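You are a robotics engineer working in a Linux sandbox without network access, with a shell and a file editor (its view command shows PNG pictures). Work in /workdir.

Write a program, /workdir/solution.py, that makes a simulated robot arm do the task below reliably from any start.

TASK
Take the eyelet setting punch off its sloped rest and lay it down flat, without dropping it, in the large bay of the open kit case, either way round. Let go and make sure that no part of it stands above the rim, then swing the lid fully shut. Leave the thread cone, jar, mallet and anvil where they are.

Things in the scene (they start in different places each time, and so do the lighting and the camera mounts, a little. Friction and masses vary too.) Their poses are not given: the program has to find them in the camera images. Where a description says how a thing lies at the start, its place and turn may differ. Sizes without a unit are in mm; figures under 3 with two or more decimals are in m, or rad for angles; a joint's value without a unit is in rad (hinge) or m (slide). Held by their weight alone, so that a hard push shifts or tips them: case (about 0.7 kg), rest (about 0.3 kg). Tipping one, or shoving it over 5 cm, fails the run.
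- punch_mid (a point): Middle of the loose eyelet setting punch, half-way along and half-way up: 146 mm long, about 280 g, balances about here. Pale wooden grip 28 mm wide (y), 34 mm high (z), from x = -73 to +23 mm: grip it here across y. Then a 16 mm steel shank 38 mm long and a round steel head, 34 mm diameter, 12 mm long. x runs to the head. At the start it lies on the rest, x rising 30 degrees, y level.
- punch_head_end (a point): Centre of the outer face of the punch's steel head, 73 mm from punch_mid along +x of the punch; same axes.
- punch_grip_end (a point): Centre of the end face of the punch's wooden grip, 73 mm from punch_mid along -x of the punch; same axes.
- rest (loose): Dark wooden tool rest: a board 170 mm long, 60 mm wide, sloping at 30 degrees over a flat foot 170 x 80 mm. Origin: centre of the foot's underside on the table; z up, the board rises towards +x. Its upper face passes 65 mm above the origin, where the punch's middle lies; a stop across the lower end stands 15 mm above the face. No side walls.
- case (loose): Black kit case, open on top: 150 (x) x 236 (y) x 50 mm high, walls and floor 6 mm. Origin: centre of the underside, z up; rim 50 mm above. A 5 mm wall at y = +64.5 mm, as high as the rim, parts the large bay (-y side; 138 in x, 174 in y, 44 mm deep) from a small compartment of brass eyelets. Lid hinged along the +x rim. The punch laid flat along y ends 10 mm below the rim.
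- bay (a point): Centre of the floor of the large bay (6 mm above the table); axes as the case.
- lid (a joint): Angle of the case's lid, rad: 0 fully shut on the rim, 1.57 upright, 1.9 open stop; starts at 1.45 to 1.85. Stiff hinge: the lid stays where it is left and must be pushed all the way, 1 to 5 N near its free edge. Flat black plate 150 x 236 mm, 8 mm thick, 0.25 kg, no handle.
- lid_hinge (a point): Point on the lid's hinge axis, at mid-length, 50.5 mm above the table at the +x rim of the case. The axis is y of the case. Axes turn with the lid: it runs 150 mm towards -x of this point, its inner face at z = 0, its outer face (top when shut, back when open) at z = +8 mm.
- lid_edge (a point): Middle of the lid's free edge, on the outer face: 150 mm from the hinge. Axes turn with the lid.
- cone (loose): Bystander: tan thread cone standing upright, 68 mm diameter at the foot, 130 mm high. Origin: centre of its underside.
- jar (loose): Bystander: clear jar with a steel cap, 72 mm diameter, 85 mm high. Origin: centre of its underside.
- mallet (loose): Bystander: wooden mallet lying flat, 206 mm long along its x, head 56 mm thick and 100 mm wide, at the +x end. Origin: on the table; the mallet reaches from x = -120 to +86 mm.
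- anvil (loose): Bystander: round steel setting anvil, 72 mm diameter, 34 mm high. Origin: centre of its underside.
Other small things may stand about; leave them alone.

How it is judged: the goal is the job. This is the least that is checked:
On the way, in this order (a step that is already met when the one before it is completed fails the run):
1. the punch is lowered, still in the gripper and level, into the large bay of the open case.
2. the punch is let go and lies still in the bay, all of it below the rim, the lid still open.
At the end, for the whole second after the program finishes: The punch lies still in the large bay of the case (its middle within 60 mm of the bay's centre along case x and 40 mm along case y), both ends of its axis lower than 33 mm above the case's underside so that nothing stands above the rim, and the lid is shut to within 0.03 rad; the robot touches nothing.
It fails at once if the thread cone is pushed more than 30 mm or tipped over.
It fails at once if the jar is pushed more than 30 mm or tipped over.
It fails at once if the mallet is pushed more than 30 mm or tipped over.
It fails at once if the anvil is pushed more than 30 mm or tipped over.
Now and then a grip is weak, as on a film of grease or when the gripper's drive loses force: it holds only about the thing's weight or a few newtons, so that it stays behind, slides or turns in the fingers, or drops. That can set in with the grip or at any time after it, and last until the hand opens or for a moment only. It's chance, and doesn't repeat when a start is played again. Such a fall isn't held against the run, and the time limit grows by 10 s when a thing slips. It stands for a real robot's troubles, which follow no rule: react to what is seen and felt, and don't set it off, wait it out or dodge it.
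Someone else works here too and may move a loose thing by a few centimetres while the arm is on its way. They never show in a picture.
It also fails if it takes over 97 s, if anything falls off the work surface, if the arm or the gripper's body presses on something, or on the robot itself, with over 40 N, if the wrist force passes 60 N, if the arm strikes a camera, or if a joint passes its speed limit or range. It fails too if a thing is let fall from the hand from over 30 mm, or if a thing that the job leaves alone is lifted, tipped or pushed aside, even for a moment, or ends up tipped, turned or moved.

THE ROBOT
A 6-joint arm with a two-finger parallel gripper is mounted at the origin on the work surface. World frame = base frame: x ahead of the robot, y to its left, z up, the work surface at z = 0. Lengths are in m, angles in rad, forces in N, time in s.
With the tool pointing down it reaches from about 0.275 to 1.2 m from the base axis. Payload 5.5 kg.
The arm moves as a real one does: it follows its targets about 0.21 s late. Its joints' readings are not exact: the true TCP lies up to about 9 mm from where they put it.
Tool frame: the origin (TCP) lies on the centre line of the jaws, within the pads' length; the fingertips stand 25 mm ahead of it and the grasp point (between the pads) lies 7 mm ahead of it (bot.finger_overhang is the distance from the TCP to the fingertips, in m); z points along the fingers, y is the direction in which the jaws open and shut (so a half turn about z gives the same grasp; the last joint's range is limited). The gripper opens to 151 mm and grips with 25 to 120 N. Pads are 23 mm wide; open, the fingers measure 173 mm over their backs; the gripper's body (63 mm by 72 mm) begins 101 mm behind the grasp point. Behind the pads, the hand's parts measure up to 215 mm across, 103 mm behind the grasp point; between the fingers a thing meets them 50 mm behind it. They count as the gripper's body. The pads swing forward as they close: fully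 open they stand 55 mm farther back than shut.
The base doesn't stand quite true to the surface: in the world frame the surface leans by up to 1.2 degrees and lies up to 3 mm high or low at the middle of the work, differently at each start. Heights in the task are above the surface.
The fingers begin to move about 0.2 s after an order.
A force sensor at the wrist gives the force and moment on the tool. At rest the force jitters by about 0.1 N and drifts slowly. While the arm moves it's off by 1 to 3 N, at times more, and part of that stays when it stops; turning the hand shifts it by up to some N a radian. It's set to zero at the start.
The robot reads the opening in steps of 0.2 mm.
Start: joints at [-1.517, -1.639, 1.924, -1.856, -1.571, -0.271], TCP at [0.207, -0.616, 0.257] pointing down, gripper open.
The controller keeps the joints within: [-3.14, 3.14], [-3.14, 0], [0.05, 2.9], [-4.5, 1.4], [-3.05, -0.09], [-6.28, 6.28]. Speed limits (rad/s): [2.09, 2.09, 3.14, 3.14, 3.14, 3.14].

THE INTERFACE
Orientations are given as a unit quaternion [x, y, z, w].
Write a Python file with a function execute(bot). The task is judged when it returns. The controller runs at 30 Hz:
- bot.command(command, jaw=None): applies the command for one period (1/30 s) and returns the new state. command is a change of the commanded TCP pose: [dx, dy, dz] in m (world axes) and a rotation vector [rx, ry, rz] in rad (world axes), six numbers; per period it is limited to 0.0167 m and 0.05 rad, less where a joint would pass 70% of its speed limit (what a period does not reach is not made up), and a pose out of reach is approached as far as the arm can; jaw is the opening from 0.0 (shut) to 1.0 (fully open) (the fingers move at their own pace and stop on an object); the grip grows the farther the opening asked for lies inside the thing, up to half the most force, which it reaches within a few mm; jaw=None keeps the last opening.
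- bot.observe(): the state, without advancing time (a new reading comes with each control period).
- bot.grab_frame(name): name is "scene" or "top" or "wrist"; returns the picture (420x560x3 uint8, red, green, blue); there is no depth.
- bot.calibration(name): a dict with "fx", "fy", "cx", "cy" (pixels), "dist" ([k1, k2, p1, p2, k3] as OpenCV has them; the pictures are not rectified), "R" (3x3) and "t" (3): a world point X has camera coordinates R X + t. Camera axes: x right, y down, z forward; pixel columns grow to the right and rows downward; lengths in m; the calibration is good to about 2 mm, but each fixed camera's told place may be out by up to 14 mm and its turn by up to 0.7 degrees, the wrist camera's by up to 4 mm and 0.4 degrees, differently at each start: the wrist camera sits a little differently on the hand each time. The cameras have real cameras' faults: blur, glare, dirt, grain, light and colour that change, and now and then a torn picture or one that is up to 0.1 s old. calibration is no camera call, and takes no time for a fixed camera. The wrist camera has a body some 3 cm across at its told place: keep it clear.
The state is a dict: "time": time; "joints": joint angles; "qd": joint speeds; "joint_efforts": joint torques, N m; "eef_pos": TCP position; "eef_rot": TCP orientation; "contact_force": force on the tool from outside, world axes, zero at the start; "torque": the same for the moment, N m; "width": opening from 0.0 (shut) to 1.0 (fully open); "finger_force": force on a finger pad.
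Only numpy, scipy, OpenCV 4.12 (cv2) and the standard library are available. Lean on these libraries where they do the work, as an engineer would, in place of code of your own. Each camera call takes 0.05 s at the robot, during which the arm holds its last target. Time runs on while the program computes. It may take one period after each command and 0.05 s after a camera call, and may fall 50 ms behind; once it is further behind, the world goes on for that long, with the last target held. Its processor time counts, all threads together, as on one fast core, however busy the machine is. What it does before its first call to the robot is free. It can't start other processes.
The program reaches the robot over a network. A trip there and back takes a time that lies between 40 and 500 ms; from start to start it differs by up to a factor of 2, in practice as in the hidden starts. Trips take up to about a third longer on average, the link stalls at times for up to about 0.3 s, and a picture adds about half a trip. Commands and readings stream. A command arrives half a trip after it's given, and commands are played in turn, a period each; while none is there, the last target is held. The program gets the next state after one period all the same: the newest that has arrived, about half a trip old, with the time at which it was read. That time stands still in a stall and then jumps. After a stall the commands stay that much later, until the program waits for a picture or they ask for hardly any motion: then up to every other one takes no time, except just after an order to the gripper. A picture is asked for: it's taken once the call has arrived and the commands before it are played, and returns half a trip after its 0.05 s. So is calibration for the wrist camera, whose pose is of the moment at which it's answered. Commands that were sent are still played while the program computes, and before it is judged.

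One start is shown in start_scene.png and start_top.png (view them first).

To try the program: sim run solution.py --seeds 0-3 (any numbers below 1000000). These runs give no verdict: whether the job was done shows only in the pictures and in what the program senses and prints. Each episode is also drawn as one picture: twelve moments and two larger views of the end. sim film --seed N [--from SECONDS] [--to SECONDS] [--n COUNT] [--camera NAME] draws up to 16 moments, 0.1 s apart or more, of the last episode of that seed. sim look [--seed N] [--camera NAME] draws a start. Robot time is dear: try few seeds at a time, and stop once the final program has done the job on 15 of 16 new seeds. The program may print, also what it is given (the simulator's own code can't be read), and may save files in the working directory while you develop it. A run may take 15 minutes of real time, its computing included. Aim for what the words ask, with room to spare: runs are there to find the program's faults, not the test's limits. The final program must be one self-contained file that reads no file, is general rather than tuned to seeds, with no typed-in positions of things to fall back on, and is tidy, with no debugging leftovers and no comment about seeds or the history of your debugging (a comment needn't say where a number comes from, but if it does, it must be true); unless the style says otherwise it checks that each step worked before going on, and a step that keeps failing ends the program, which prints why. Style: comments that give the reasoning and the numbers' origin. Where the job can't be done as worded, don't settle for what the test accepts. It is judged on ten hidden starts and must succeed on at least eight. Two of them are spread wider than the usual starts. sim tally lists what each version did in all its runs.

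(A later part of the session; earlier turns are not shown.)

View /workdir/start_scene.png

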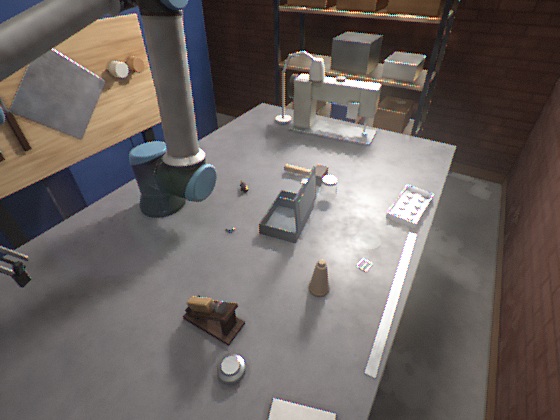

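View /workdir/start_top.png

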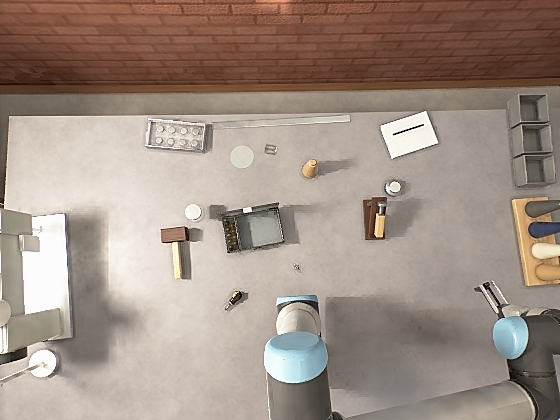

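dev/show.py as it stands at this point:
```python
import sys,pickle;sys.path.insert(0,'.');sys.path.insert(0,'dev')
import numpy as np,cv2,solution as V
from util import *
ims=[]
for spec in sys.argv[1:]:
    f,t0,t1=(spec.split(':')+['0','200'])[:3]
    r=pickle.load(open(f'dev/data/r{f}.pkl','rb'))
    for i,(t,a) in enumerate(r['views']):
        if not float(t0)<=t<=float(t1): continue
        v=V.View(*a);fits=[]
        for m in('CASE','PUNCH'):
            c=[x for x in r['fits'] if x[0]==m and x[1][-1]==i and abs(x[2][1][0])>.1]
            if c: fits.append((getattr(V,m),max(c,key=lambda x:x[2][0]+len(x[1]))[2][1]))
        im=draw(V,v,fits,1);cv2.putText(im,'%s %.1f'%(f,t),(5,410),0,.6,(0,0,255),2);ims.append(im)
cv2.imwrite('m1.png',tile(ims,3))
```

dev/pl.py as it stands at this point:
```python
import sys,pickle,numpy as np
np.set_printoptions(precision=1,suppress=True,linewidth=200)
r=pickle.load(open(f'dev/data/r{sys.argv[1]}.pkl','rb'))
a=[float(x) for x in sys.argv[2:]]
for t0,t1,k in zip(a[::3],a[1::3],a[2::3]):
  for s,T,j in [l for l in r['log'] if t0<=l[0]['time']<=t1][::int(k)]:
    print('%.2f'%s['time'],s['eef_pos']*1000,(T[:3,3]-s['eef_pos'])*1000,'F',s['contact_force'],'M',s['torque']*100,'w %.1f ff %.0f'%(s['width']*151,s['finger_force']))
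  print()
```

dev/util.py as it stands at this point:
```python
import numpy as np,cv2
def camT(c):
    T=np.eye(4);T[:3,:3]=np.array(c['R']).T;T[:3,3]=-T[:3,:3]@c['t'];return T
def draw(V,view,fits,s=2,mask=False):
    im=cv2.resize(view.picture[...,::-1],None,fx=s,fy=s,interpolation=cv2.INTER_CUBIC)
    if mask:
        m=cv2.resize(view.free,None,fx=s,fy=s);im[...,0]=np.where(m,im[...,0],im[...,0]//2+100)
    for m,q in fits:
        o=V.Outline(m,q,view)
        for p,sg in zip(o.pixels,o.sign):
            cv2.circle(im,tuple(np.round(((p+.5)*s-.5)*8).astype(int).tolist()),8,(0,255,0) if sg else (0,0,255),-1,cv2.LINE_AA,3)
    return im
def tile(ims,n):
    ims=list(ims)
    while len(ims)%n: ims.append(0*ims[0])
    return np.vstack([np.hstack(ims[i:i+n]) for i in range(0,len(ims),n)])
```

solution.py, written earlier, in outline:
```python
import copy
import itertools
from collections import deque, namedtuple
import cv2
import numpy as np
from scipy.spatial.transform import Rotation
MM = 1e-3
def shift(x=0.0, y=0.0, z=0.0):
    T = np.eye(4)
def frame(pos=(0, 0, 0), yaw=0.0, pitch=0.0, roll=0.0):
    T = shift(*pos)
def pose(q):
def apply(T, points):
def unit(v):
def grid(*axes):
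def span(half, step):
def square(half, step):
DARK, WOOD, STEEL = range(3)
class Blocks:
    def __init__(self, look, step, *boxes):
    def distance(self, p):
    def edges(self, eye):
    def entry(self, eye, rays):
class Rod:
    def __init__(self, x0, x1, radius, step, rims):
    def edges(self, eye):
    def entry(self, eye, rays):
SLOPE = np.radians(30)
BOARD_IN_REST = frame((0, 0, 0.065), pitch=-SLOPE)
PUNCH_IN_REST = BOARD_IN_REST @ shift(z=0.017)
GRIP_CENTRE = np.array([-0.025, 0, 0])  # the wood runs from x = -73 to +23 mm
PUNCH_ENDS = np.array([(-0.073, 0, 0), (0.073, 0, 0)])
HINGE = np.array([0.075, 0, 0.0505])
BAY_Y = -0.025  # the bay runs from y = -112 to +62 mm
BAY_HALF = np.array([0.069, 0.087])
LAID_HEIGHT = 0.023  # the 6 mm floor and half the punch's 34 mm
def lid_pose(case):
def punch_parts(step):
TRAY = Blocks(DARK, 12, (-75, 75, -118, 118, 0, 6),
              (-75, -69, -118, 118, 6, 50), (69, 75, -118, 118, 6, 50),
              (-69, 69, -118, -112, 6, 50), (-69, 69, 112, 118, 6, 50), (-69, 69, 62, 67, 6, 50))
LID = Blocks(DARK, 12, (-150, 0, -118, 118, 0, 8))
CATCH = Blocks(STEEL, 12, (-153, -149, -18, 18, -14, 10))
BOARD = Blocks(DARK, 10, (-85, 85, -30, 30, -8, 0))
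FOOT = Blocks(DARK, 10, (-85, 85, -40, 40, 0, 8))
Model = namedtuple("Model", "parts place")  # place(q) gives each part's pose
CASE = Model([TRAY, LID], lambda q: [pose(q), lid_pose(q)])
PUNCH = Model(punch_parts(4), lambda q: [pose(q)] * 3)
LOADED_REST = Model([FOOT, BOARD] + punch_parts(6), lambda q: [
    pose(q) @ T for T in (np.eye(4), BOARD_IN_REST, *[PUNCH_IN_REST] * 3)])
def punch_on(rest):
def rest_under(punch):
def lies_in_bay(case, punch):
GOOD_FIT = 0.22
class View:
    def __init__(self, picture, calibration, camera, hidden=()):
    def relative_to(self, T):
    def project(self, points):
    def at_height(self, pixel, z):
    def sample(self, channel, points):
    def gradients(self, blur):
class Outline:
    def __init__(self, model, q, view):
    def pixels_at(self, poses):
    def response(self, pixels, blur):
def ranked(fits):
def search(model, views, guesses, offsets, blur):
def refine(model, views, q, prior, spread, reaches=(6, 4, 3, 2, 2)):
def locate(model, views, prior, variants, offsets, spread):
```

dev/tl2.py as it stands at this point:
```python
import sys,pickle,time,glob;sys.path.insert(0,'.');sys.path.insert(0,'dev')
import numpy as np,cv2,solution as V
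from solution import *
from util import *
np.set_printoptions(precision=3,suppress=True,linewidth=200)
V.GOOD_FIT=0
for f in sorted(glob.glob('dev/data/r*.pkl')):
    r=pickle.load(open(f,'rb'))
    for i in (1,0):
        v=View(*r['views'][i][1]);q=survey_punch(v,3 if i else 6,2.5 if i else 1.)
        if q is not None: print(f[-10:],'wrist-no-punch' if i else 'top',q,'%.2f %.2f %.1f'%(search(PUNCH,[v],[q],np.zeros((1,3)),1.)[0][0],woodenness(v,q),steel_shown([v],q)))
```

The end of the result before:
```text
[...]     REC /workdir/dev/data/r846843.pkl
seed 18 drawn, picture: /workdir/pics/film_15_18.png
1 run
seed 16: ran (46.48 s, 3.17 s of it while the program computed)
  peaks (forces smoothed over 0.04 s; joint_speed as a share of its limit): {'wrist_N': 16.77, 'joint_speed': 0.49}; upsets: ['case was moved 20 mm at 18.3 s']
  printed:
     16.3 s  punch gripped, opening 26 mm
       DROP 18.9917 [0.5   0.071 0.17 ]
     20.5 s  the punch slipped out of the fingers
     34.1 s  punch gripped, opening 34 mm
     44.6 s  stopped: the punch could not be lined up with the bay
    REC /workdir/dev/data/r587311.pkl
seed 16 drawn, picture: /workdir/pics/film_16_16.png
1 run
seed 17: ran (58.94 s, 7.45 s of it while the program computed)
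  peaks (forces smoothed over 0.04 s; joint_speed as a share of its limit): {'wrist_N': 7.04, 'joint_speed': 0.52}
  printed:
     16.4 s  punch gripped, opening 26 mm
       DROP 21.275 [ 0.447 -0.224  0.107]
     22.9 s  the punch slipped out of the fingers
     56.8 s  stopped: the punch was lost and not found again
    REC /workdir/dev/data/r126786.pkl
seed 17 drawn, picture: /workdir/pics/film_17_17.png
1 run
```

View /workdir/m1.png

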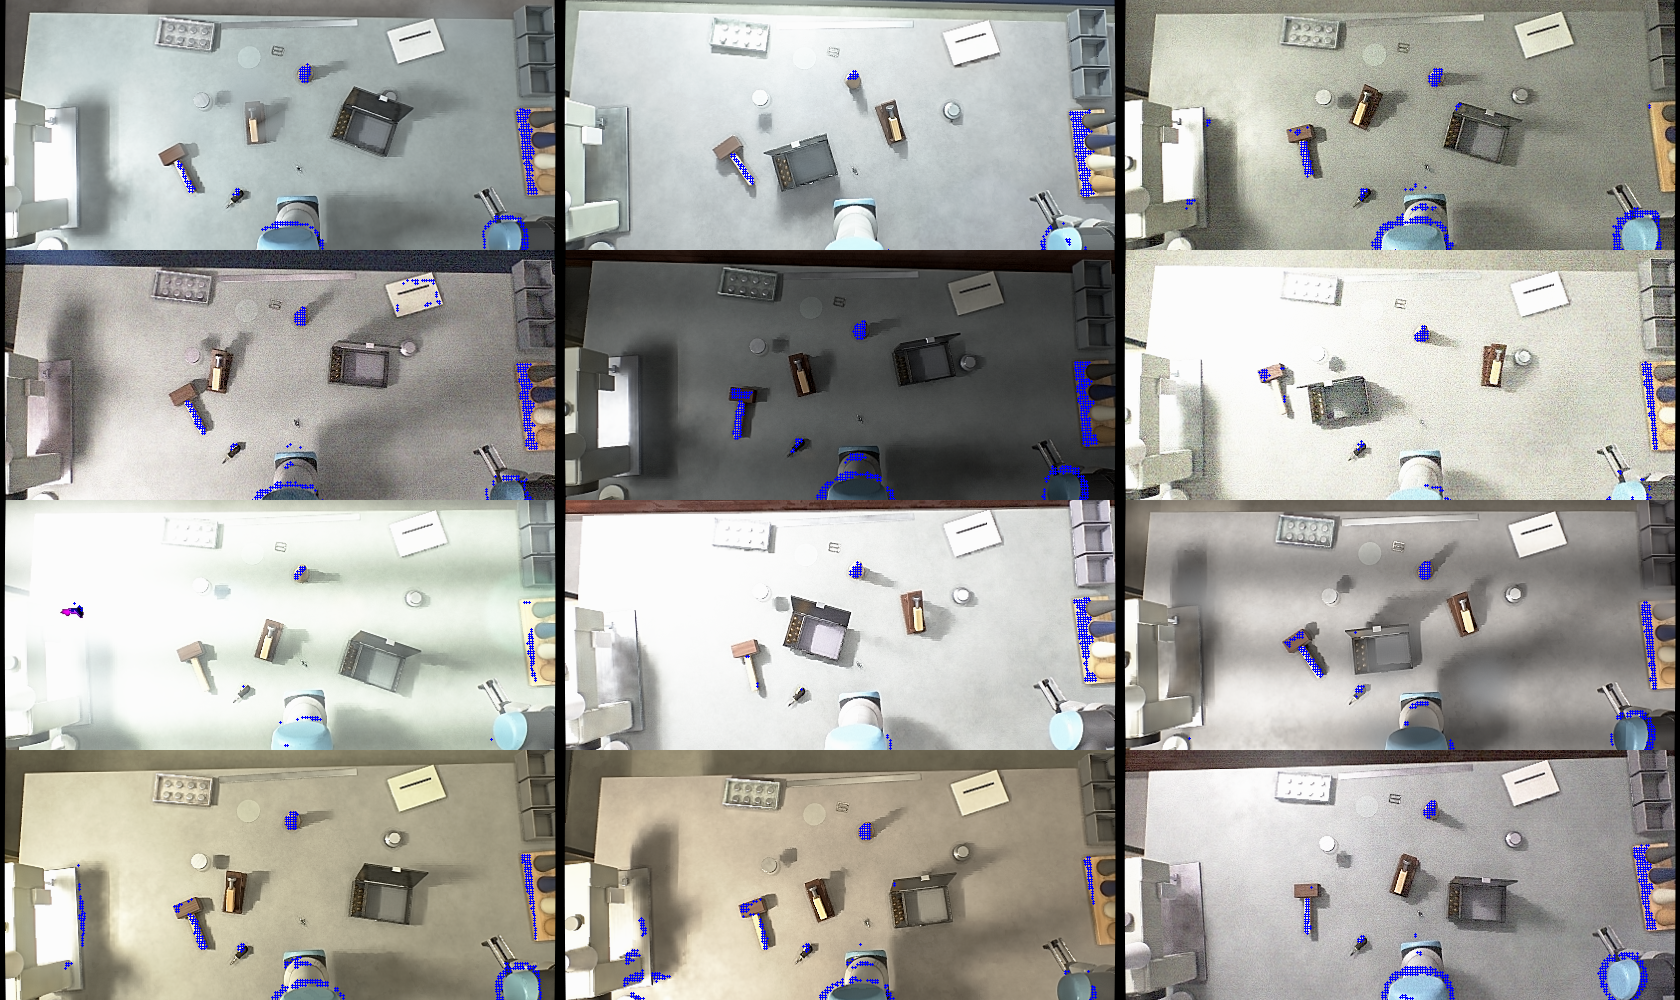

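```bash
cd /workdir; cat > dev/fits.py <<'E'
import sys,pickle,numpy as np
np.set_printoptions(precision=3,suppress=True,linewidth=200)
for spec in sys.argv[1:]:
    f,t0,t1=(spec.split(':')+['0','200'])[:3]
    r=pickle.load(open(f'dev/data/r{f}.pkl','rb'));print(f)
    for i,(t,a) in enumerate(r['views']):
        if not float(t0)<=t<=float(t1): continue
        d={}
        for m,vi,(s,q) in r['fits']:
            if vi[-1]==i:
                k=(m,len(vi),abs(q[0])<.1 and len(d))
                if k not in d or s>d[k][0]: d[k]=(s,q)
        for k,(s,q) in d.items(): print('%.1f'%t,k[:2],'%.2f'%s,q)
E
python3 dev/fits.py 846843:15:40 587311:20:50 126786:22:40; python3 dev/show.py 846843:15:40 587311:20:42 126786:22:32; python3 dev/pl.py 846843 15.5 17.5 4 22.5 24.2 3 26 28 3
```

View /workdir/m1.png

```text
846843
20.1 ('CASE', 1) 0.30 [ 0.527  0.203  0.002 -0.311  0.     0.     1.741]
20.1 ('PUNCH', 1) 0.20 [-0.     0.    -0.015 -0.002 -0.05   0.   ]
20.1 ('PUNCH', 1) 0.42 [-0.003  0.    -0.024 -0.002 -0.445  0.   ]
21.8 ('CASE', 1) 0.37 [ 0.522  0.205  0.002 -0.313  0.     0.     1.749]
21.8 ('PUNCH', 1) 0.41 [-0.003  0.    -0.024 -0.008 -0.445  0.   ]
21.8 ('PUNCH', 1) 0.42 [-0.001  0.    -0.033 -0.004 -0.272  0.   ]
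25.4 ('CASE', 1) 0.38 [ 0.522  0.205  0.002 -0.313  0.     0.     1.752]
25.4 ('PUNCH', 1) 0.47 [-0.    -0.    -0.024 -0.014 -0.445  0.   ]
25.4 ('PUNCH', 1) 0.47 [ 0.002  0.    -0.034 -0.007 -0.293  0.   ]
587311
24.3 ('CASE', 1) 0.40 [ 0.583  0.209  0.005 -0.134  0.     0.     1.513]
24.3 ('PUNCH', 1) 0.59 [ 0.532  0.197  0.025  1.44  -0.013  0.   ]
27.6 ('PUNCH', 2) 0.56 [ 0.531  0.198  0.036  1.441 -0.004  0.055]
30.4 ('PUNCH', 1) 0.55 [ 0.528  0.196  0.032  1.436 -0.025  0.055]
30.4 ('PUNCH', 3) 0.50 [ 0.529  0.198  0.029  1.433 -0.027  0.052]
38.1 ('CASE', 1) 0.21 [ 0.647  0.189  0.005 -0.126  0.     0.     1.513]
39.6 ('CASE', 1) 0.16 [ 0.593  0.194  0.005 -0.13   0.     0.     1.514]
41.2 ('CASE', 1) 0.21 [ 0.587  0.194  0.005 -0.127  0.     0.     1.531]
42.7 ('CASE', 1) 0.18 [ 0.645  0.185  0.005 -0.098  0.     0.     1.514]
44.2 ('CASE', 1) 0.15 [ 0.628  0.185  0.005 -0.127  0.     0.     1.514]
126786
26.7 ('CASE', 1) 0.50 [ 0.479 -0.199 -0.001 -0.105  0.     0.     1.475]
26.7 ('PUNCH', 1) 0.52 [ 0.507 -0.215  0.026  1.479 -0.036  0.   ]
30.2 ('PUNCH', 2) 0.48 [ 0.509 -0.216  0.017  1.483 -0.056  1.503]
33.5 ('PUNCH', 1) 0.52 [ 0.507 -0.217  0.032  1.474  0.026  0.   ]
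36.6 ('PUNCH', 2) 0.48 [ 0.509 -0.216  0.019  1.486 -0.086  1.497]
39.9 ('PUNCH', 1) 0.52 [ 0.507 -0.217  0.032  1.471  0.068  0.   ]
15.51 [ 569.  -237.3   95.7] [-0.2  0.2 -0.2] F [-1.9  2.6 14.4] M [84.8 34.9 50. ] w 26.6 ff 52
15.65 [ 569.1 -237.4   95.9] [-0.3  0.3 -0.5] F [ 2.2 -0.6  4.3] M [-37.8  76.7 -12.8] w 26.2 ff 60
15.79 [ 569.1 -237.5   95.9] [-3.6 -0.1  5.3] F [ 2.2 -0.6  4.3] M [-37.   76.6 -12.4] w 26.2 ff 60
15.88 [ 569.1 -237.5   95.9] [-9.  -0.9 14.5] F [ 2.2 -0.7  4.3] M [-37.   76.7 -12.6] w 26.2 ff 60
16.05 [ 567.8 -237.1   96.7] [-12.7  -1.9  22.5] F [ 2.7  0.7 -2.7] M [-17.3 181.3   7.5] w 26.8 ff 40
16.18 [ 564.6 -237.7  102.6] [-10.7  -1.6  19.5] F [ 2.3  0.7 -0.2] M [-22.5 158.3   7.1] w 34.1 ff 0
16.32 [ 560.  -238.4  110.8] [-6.1 -0.8 21. ] F [2.2 0.3 0.1] M [-21.9 159.6   5.6] w 34.1 ff 0
16.43 [ 556.5 -239.   117.1] [-4.6  3.  30.9] F [1.2 0.3 0.9] M [-21.7 161.1   4.8] w 34.1 ff 0
16.58 [ 554.3 -239.   122.6] [-9.1 13.7 40.9] F [ 1.7 -0.4 -3.2] M [-30.  220.4   4.1] w 23.4 ff 63
16.72 [ 553.5 -238.5  132.2] [-19.6  31.6  37.8] F [ 2.2 -0.1 -3. ] M [-38.4 214.1   2.1] w 23.4 ff 63
16.84 [ 551.3 -235.1  145.4] [-31.4  51.1  24.6] F [ 2.1 -0.6 -3.1] M [-43.6 204.   -4.3] w 23.4 ff 63
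16.98 [ 544.8 -224.5  159.8] [-39.   63.3  10.2] F [ 1.3  0.2 -1.8] M [-43.9 184.5  -4.3] w 23.4 ff 63
17.12 [ 534.4 -207.1  166.7] [-42.6  68.8   3.3] F [ 2.1 -0.2 -2. ] M [-33.8 177.8   1.3] w 23.4 ff 63
17.24 [ 522.4 -187.1  168.7] [-44.6  71.6   1.3] F [ 2.3  0.3 -2.6] M [-25.2 166.8   2.3] w 23.4 ff 63
17.35 [ 511.3 -168.8  169.3] [-47.6  76.2   0.7] F [ 2.1 -0.2 -2.8] M [-21.4 155.5   3.5] w 23.4 ff 63

22.52 [500.7 198.6 111.6] [ -1.2   0.6 -13.9] F [ 0.3 -0.1 -2.8] M [185.2 -54.6   0.1] w 23.4 ff 63
22.62 [500.  198.9 110.4] [ -0.5   0.2 -17.7] F [ 0.5 -0.2 -2.6] M [184.4 -56.5   0.8] w 23.4 ff 63
22.72 [499.6 199.1 107.2] [ -0.2   0.1 -19.5] F [ 0.5 -0.1 -2.9] M [187.  -58.2   1. ] w 23.4 ff 63
22.79 [499.5 199.2 104. ] [ -0.    0.  -21.3] F [ 0.6 -0.  -2.8] M [186.8 -59.8   1.4] w 23.4 ff 63
22.93 [499.3 199.2  97.7] [  0.1  -0.  -20. ] F [ 0.3  0.1 -2.9] M [187.1 -60.9   1.2] w 23.4 ff 63
23.02 [499.3 199.2  93.2] [  0.1  -0.  -20.6] F [ 0.7  0.  -2.9] M [188.1 -60.9   1. ] w 23.4 ff 63
23.12 [499.3 199.2  87.8] [  0.1  -0.  -20.2] F [ 0.5  0.  -3.5] M [187.2 -60.2   1.8] w 23.4 ff 63
23.22 [499.5 199.1  83.5] [ -0.1   0.1 -20.9] F [-1.8 -3.3 11.6] M [-112.2   83.1  -10.2] w 23.4 ff 64
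23.32 [500.2 199.   78.9] [-0.7  0.1  4.7] F [-0.9 -4.1 16. ] M [-192.9   81.6   -0.5] w 23.4 ff 65
23.42 [500.3 199.   74.3] [-0.8  0.1  9.2] F [-1.4 -3.9 14.5] M [-155.2   65.4   -1. ] w 23.4 ff 65
23.51 [500.2 199.   69.8] [-0.7  0.  13.7] F [-0.7 -3.  10.7] M [-72.5  10.2   8.2] w 23.4 ff 65
23.62 [499.6 199.2  72.1] [-0.1 -0.1 11.4] F [ 0.3  0.1 -1.1] M [188.3 -57.9   1.5] w 23.4 ff 64
23.73 [499.5 199.2  78.4] [ 0.  -0.1  5.1] F [ 0.7 -0.4 -2. ] M [181.2 -58.2   2.2] w 23.4 ff 63
23.80 [499.5 199.1  80.9] [ 0.  -0.1  2.6] F [ 0.5 -0.5 -2.5] M [183.3 -60.3   1.5] w 23.4 ff 63
23.91 [499.4 199.1  82.5] [ 0.1 -0.   1. ] F [ 0.4 -0.2 -2.9] M [186.2 -59.5   2.8] w 23.4 ff 63
24.00 [499.4 199.1  83. ] [ 0.1 -0.   1.2] F [ 0.7 -0.3 -3. ] M [187.5 -59.8   1.6] w 23.4 ff 63
24.11 [499.4 199.1  83.2] [ 0.1 -0.   7. ] F [ 0.6 -0.3 -3.1] M [187.4 -58.8   0.5] w 23.4 ff 63

26.02 [499.1 198.5 119.1] [ -0.6  -1.7 -13.6] F [ 0.7 -0.  -2.7] M [186.6 -61.2   1.7] w 23.4 ff 63
26.11 [498.7 197.7 116.3] [ -0.2  -1.  -15.8] F [-0.  -0.3 -3. ] M [187.2 -59.1   1.6] w 23.4 ff 63
26.22 [498.5 197.2 113.1] [ -0.   -0.4 -17.6] F [ 0.2  0.1 -2.2] M [186.  -60.5   2.8] w 23.4 ff 63
26.30 [498.4 197.  110. ] [  0.   -0.2 -19.6] F [ 0.4 -0.2 -2.5] M [186.1 -59.8   1.1] w 23.4 ff 63
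26.38 [498.4 196.9 106.5] [  0.1  -0.1 -21. ] F [ 0.7 -0.6 -2.7] M [188.  -60.8   2.2] w 23.4 ff 63
26.51 [498.3 196.8 101. ] [  0.1  -0.1 -20.5] F [ 0.2 -0.1 -2.9] M [186.3 -59.3   1.5] w 23.4 ff 63
26.62 [498.3 196.8  95.9] [  0.1  -0.  -20.4] F [-0.3 -0.5 -3.1] M [187.1 -58.9   1.2] w 23.4 ff 63
26.72 [498.3 196.8  91. ] [  0.1  -0.  -20.5] F [ 0.3 -0.4 -2.9] M [186.7 -59.7   2. ] w 23.4 ff 63
26.82 [498.3 196.8  85.7] [  0.1  -0.  -20.2] F [ 0.7 -0.2 -3. ] M [186.9 -60.7   2.1] w 23.4 ff 63
26.92 [498.3 196.8  81.1] [  0.1  -0.  -20.6] F [ 0.5  0.2 -2.8] M [187.7 -60.7   3.1] w 23.4 ff 63
27.02 [498.3 196.8  76.1] [  0.1  -0.  -19.9] F [ 0.2  0.  -2.5] M [187.3 -60.5   1.1] w 23.4 ff 63
27.11 [498.4 196.7  71.6] [  0.1   0.  -15.6] F [-0.8 -1.8  4.1] M [50.4  4.  -4.6] w 23.4 ff 64
27.22 [499.  196.6  66.8] [ -0.6   0.1 -10.8] F [-1.1 -3.5 12.3] M [-114.9   58.6   -2.3] w 23.4 ff 65
27.32 [499.1 196.6  62.1] [-0.6  0.1 -6.1] F [-0.4 -3.3 10.1] M [-57.9  22.4   0.6] w 23.4 ff 65
```

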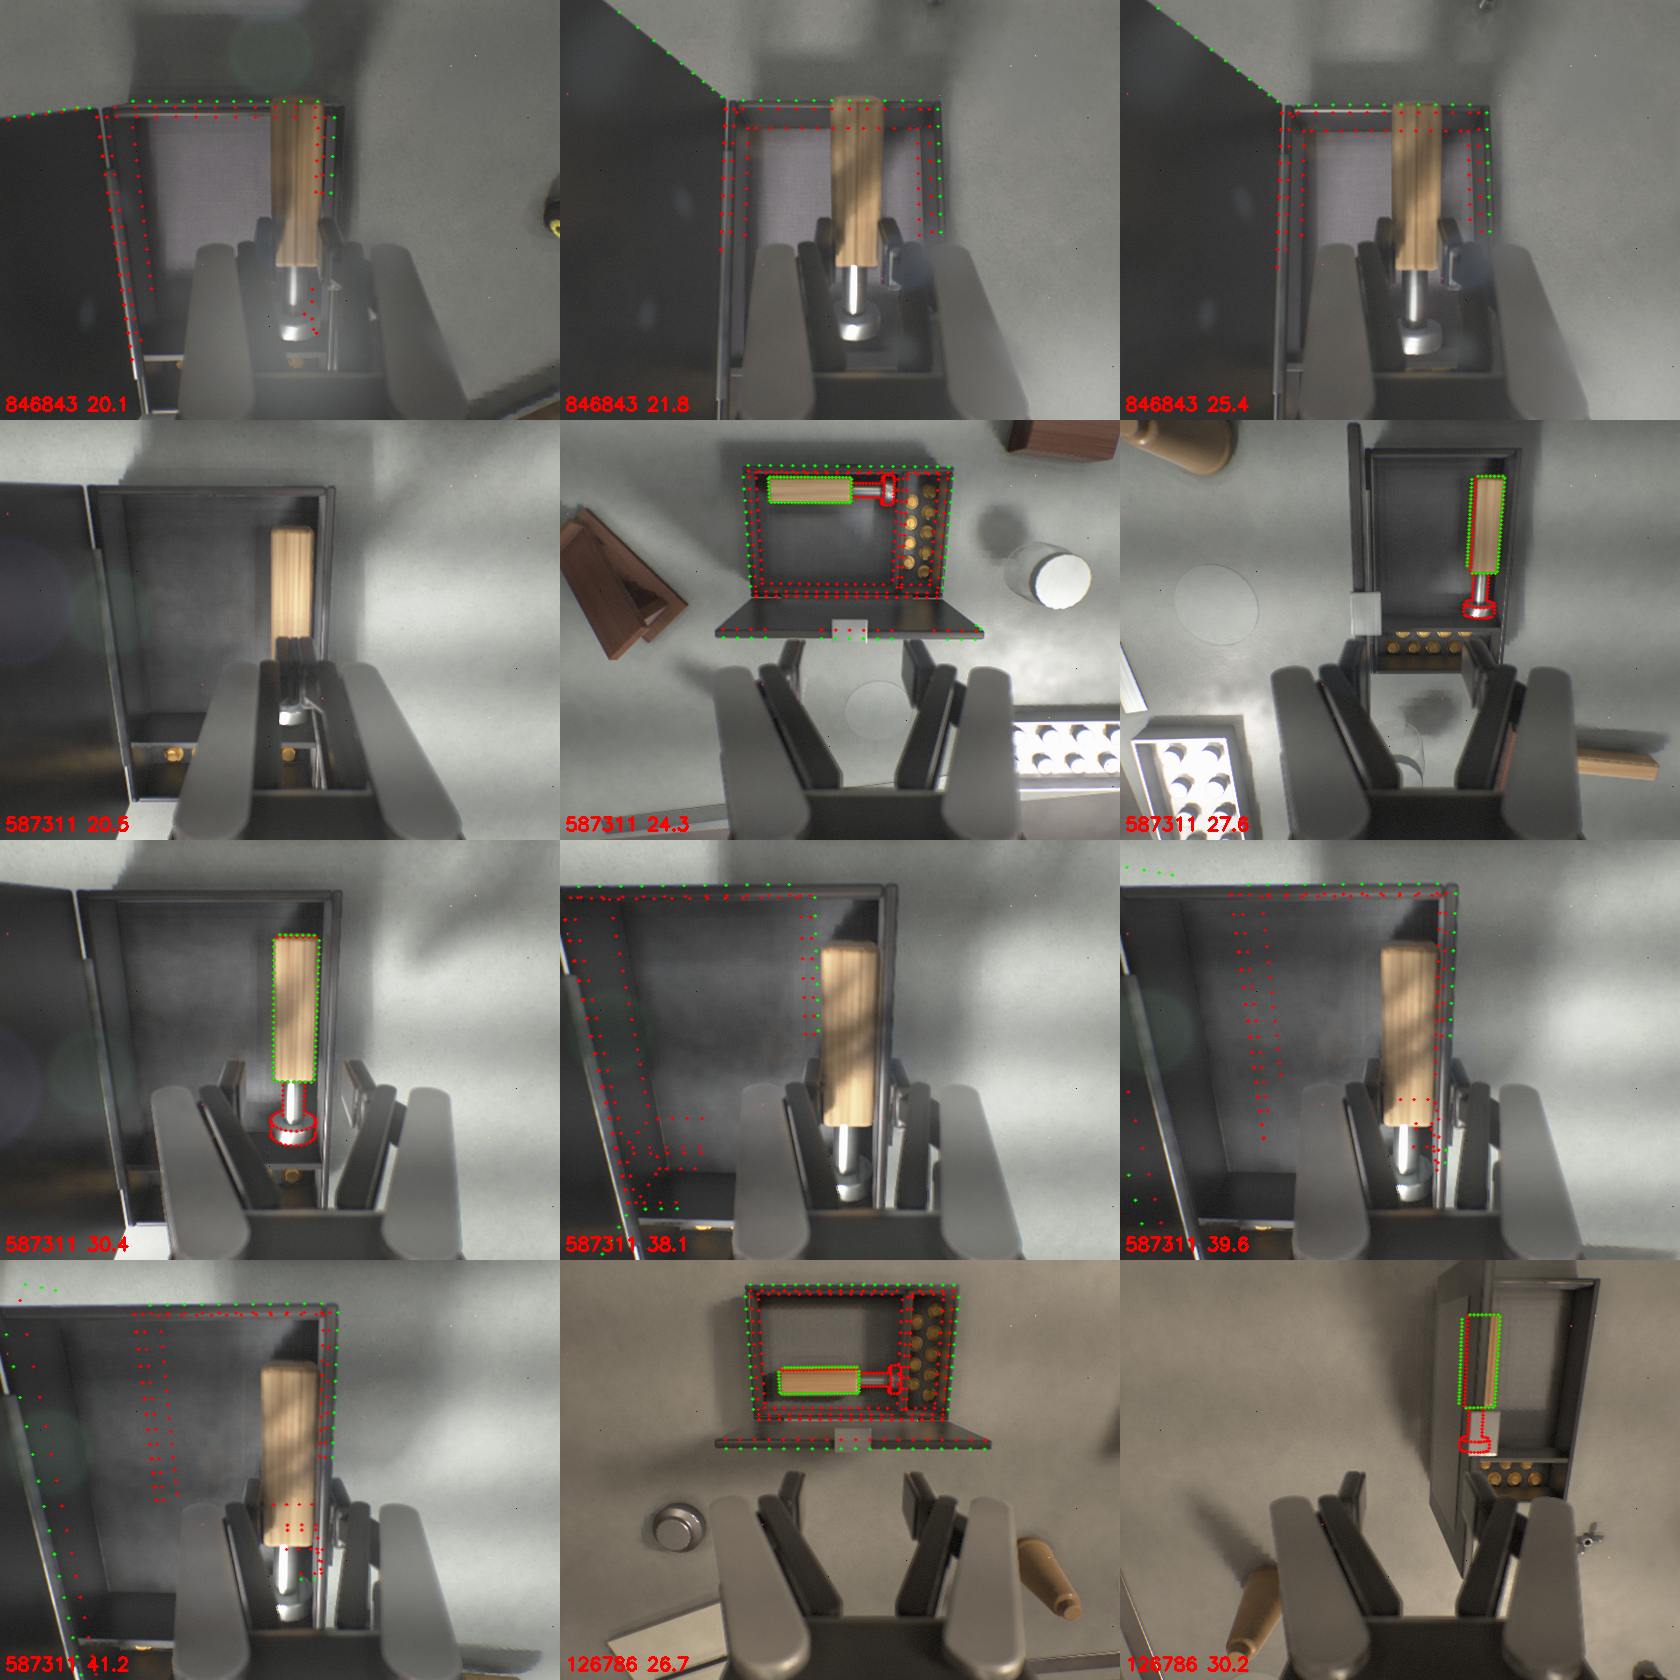

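```bash
cd /workdir; cat > dev/th.py <<'E'
import sys,pickle,time,glob;sys.path.insert(0,'.');sys.path.insert(0,'dev')
import numpy as np,cv2,solution as V
from solution import *
from util import *
np.set_printoptions(precision=3,suppress=True,linewidth=200)
ims=[]
for f in sorted(glob.glob('dev/data/r*.pkl')):
    r=pickle.load(open(f,'rb'))
    for t,a in r['views'][1:]:
        s=min(r['log'],key=lambda l:abs(l[0]['time']-t))[0]
        if s['finger_force']<30: continue
        T=shift(*s['eef_pos']);T[:3,:3]=Rotation.from_quat(s['eef_rot']).as_matrix()
        v=View(*a).relative_to(T@FLIP);views=[v];t0=time.process_time()
        held=np.array([0,0,-.014,0,0,np.pi/2*(s['width']*.151>.029)])
        score, stayed = refine(PUNCH, views, held, held, (0.02, 0.003, 0.002, 0.02, 0.05, 0), (8, 6, 4, 3, 2))
        offsets = grid(span(0.05, 0.0025), span(0.003, 0.003), [0])
        gs=[np.r_[0,stayed[1],z,0,p,held[5]] for z in (-.014,-.024,-.034) for p in span(1.2,.2)]
        st=search(PUNCH,views,gs,offsets,2.5)
        out=ranked(refine(PUNCH,views,q,q,(.02,.003,.01,.02,.3,0),(6,4,3,2,2,2)) for _,q in st[:4])
        print(f[-10:],'%.1f w%.1f %.2fs'%(t,s['width']*151,time.process_time()-t0),'%.2f'%score,stayed[[0,2,4]],'|',*['%.2f %s'%(a,b[[0,2,4]]) for a,b in out[:3]])
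        if '846843' in f or len(ims)<3: ims.append(draw(V,v,[(PUNCH,out[0][1])],2,1)[100:800,400:800])
cv2.imwrite('m1.png',tile(ims,6))
E
OMP_NUM_THREADS=1 python3 dev/th.py
```

View /workdir/m1.png

```text
126786.pkl 20.5 w26.0 0.12s 0.46 [-0.001 -0.014  0.014] | 0.47 [-0.    -0.014  0.044] 0.47 [ 0.002 -0.017  0.025] 0.46 [-0.002 -0.01  -0.065]
186330.pkl 37.8 w32.1 0.12s 0.39 [ 0.    -0.013  0.019] | 0.40 [ 0.    -0.013  0.078] 0.39 [-0.001 -0.01  -0.002] 0.39 [ 0.002 -0.016  0.045]
186330.pkl 39.4 w32.1 0.09s 0.41 [ 0.    -0.013  0.026] | 0.41 [-0.001 -0.01  -0.005] 0.40 [ 0.    -0.012 -0.072] 0.40 [ 0.004 -0.019 -0.058]
288016.pkl 18.2 w26.0 0.09s 0.39 [-0.001 -0.014  0.01 ] | 0.41 [-0.001 -0.012  0.011] 0.41 [-0.002 -0.01  -0.066] 0.38 [-0.001 -0.016  0.024]
288016.pkl 19.9 w26.0 0.11s 0.42 [-0.    -0.013  0.001] | 0.43 [-0.001 -0.011 -0.011] 0.43 [-0.002 -0.01  -0.071] 0.43 [-0.001 -0.013 -0.003]
294104.pkl 21.7 w26.2 0.11s 0.45 [-0.001 -0.012  0.031] | 0.45 [-0.001 -0.01   0.035] 0.44 [-0.003 -0.007 -0.068] 0.42 [-0.    -0.012  0.104]
294104.pkl 23.5 w26.2 0.10s 0.45 [-0.001 -0.013  0.021] | 0.45 [-0.002 -0.008 -0.067] 0.45 [-0.001 -0.011  0.024] 0.45 [-0.001 -0.01   0.003]
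420974.pkl 19.8 w26.2 0.09s 0.46 [-0.    -0.013 -0.008] | 0.47 [ 0.001 -0.015  0.059] 0.47 [-0.001 -0.012 -0.022] 0.46 [-0.001 -0.012 -0.022]
420974.pkl 21.6 w26.2 0.10s 0.49 [-0.    -0.013 -0.01 ] | 0.51 [-0.001 -0.01  -0.072] 0.50 [-0.    -0.012 -0.022] 0.50 [-0.    -0.012 -0.028]
535068.pkl 38.2 w26.2 0.10s 0.44 [-0.003 -0.014  0.005] | 0.44 [-0.003 -0.011 -0.174] 0.44 [-0.003 -0.013  0.007] 0.42 [-0.001 -0.011 -0.37 ]
587311.pkl 38.1 w32.7 0.10s 0.29 [-0.    -0.013  0.008] | 0.31 [-0.017 -0.021 -1.025] 0.31 [-0.015 -0.014 -0.965] 0.30 [-0.013 -0.032 -0.97 ]
587311.pkl 39.6 w32.7 0.10s 0.31 [-0.    -0.013  0.01 ] | 0.31 [-0.008 -0.023 -0.835] 0.31 [-0.016 -0.023 -1.015] 0.30 [-0.014 -0.014 -0.948]
587311.pkl 41.2 w32.7 0.10s 0.31 [-0.    -0.013  0.013] | 0.30 [-0.016 -0.023 -1.014] 0.29 [-0.014 -0.013 -0.953] 0.28 [-0.013 -0.032 -0.966]
587311.pkl 42.7 w32.7 0.14s 0.32 [-0.001 -0.013  0.016] | 0.31 [-0.016 -0.022 -1.019] 0.31 [-0.008 -0.023 -0.835] 0.29 [-0.014 -0.014 -0.946]
587311.pkl 44.2 w32.7 0.15s 0.32 [-0.001 -0.013  0.017] | 0.30 [-0.017 -0.021 -1.024] 0.30 [-0.008 -0.023 -0.839] 0.29 [-0.015 -0.014 -0.983]
646081.pkl 19.9 w26.0 0.13s 0.40 [-0.001 -0.013  0.046] | 0.41 [-0.001 -0.012  0.079] 0.39 [-0.003 -0.009 -0.069] 0.37 [-0.    -0.014  0.159]
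646081.pkl 21.5 w26.0 0.14s 0.40 [-0.001 -0.013  0.037] | 0.41 [-0.    -0.013  0.071] 0.41 [-0.002 -0.009 -0.063] 0.41 [-0.002 -0.009 -0.067]
846843.pkl 20.1 w23.4 0.14s 0.20 [-0.    -0.015 -0.051] | 0.45 [-0.003 -0.033 -0.069] 0.45 [-0.003 -0.033 -0.06 ] 0.42 [-0.003 -0.022 -0.463]
846843.pkl 21.8 w23.4 0.14s 0.25 [-0.004 -0.014 -0.035] | 0.45 [-0.003 -0.034 -0.071] 0.41 [-0.002 -0.03  -0.269] 0.41 [-0.004 -0.017 -0.543]
846843.pkl 25.4 w23.4 0.14s 0.22 [-0.001 -0.014 -0.01 ] | 0.47 [ 0.002 -0.032 -0.357] 0.47 [ 0.001 -0.027 -0.481] 0.47 [ 0.002 -0.034 -0.298]
847175.pkl 19.5 w26.2 0.14s 0.49 [-0.    -0.013 -0.009] | 0.51 [ 0.001 -0.015  0.053] 0.50 [-0.    -0.013 -0.021] 0.50 [-0.    -0.013 -0.017]
847175.pkl 21.2 w26.2 0.14s 0.48 [-0.    -0.013 -0.009] | 0.48 [ 0.001 -0.015  0.047] 0.48 [-0.    -0.013 -0.018] 0.47 [-0.001 -0.011 -0.071]
```

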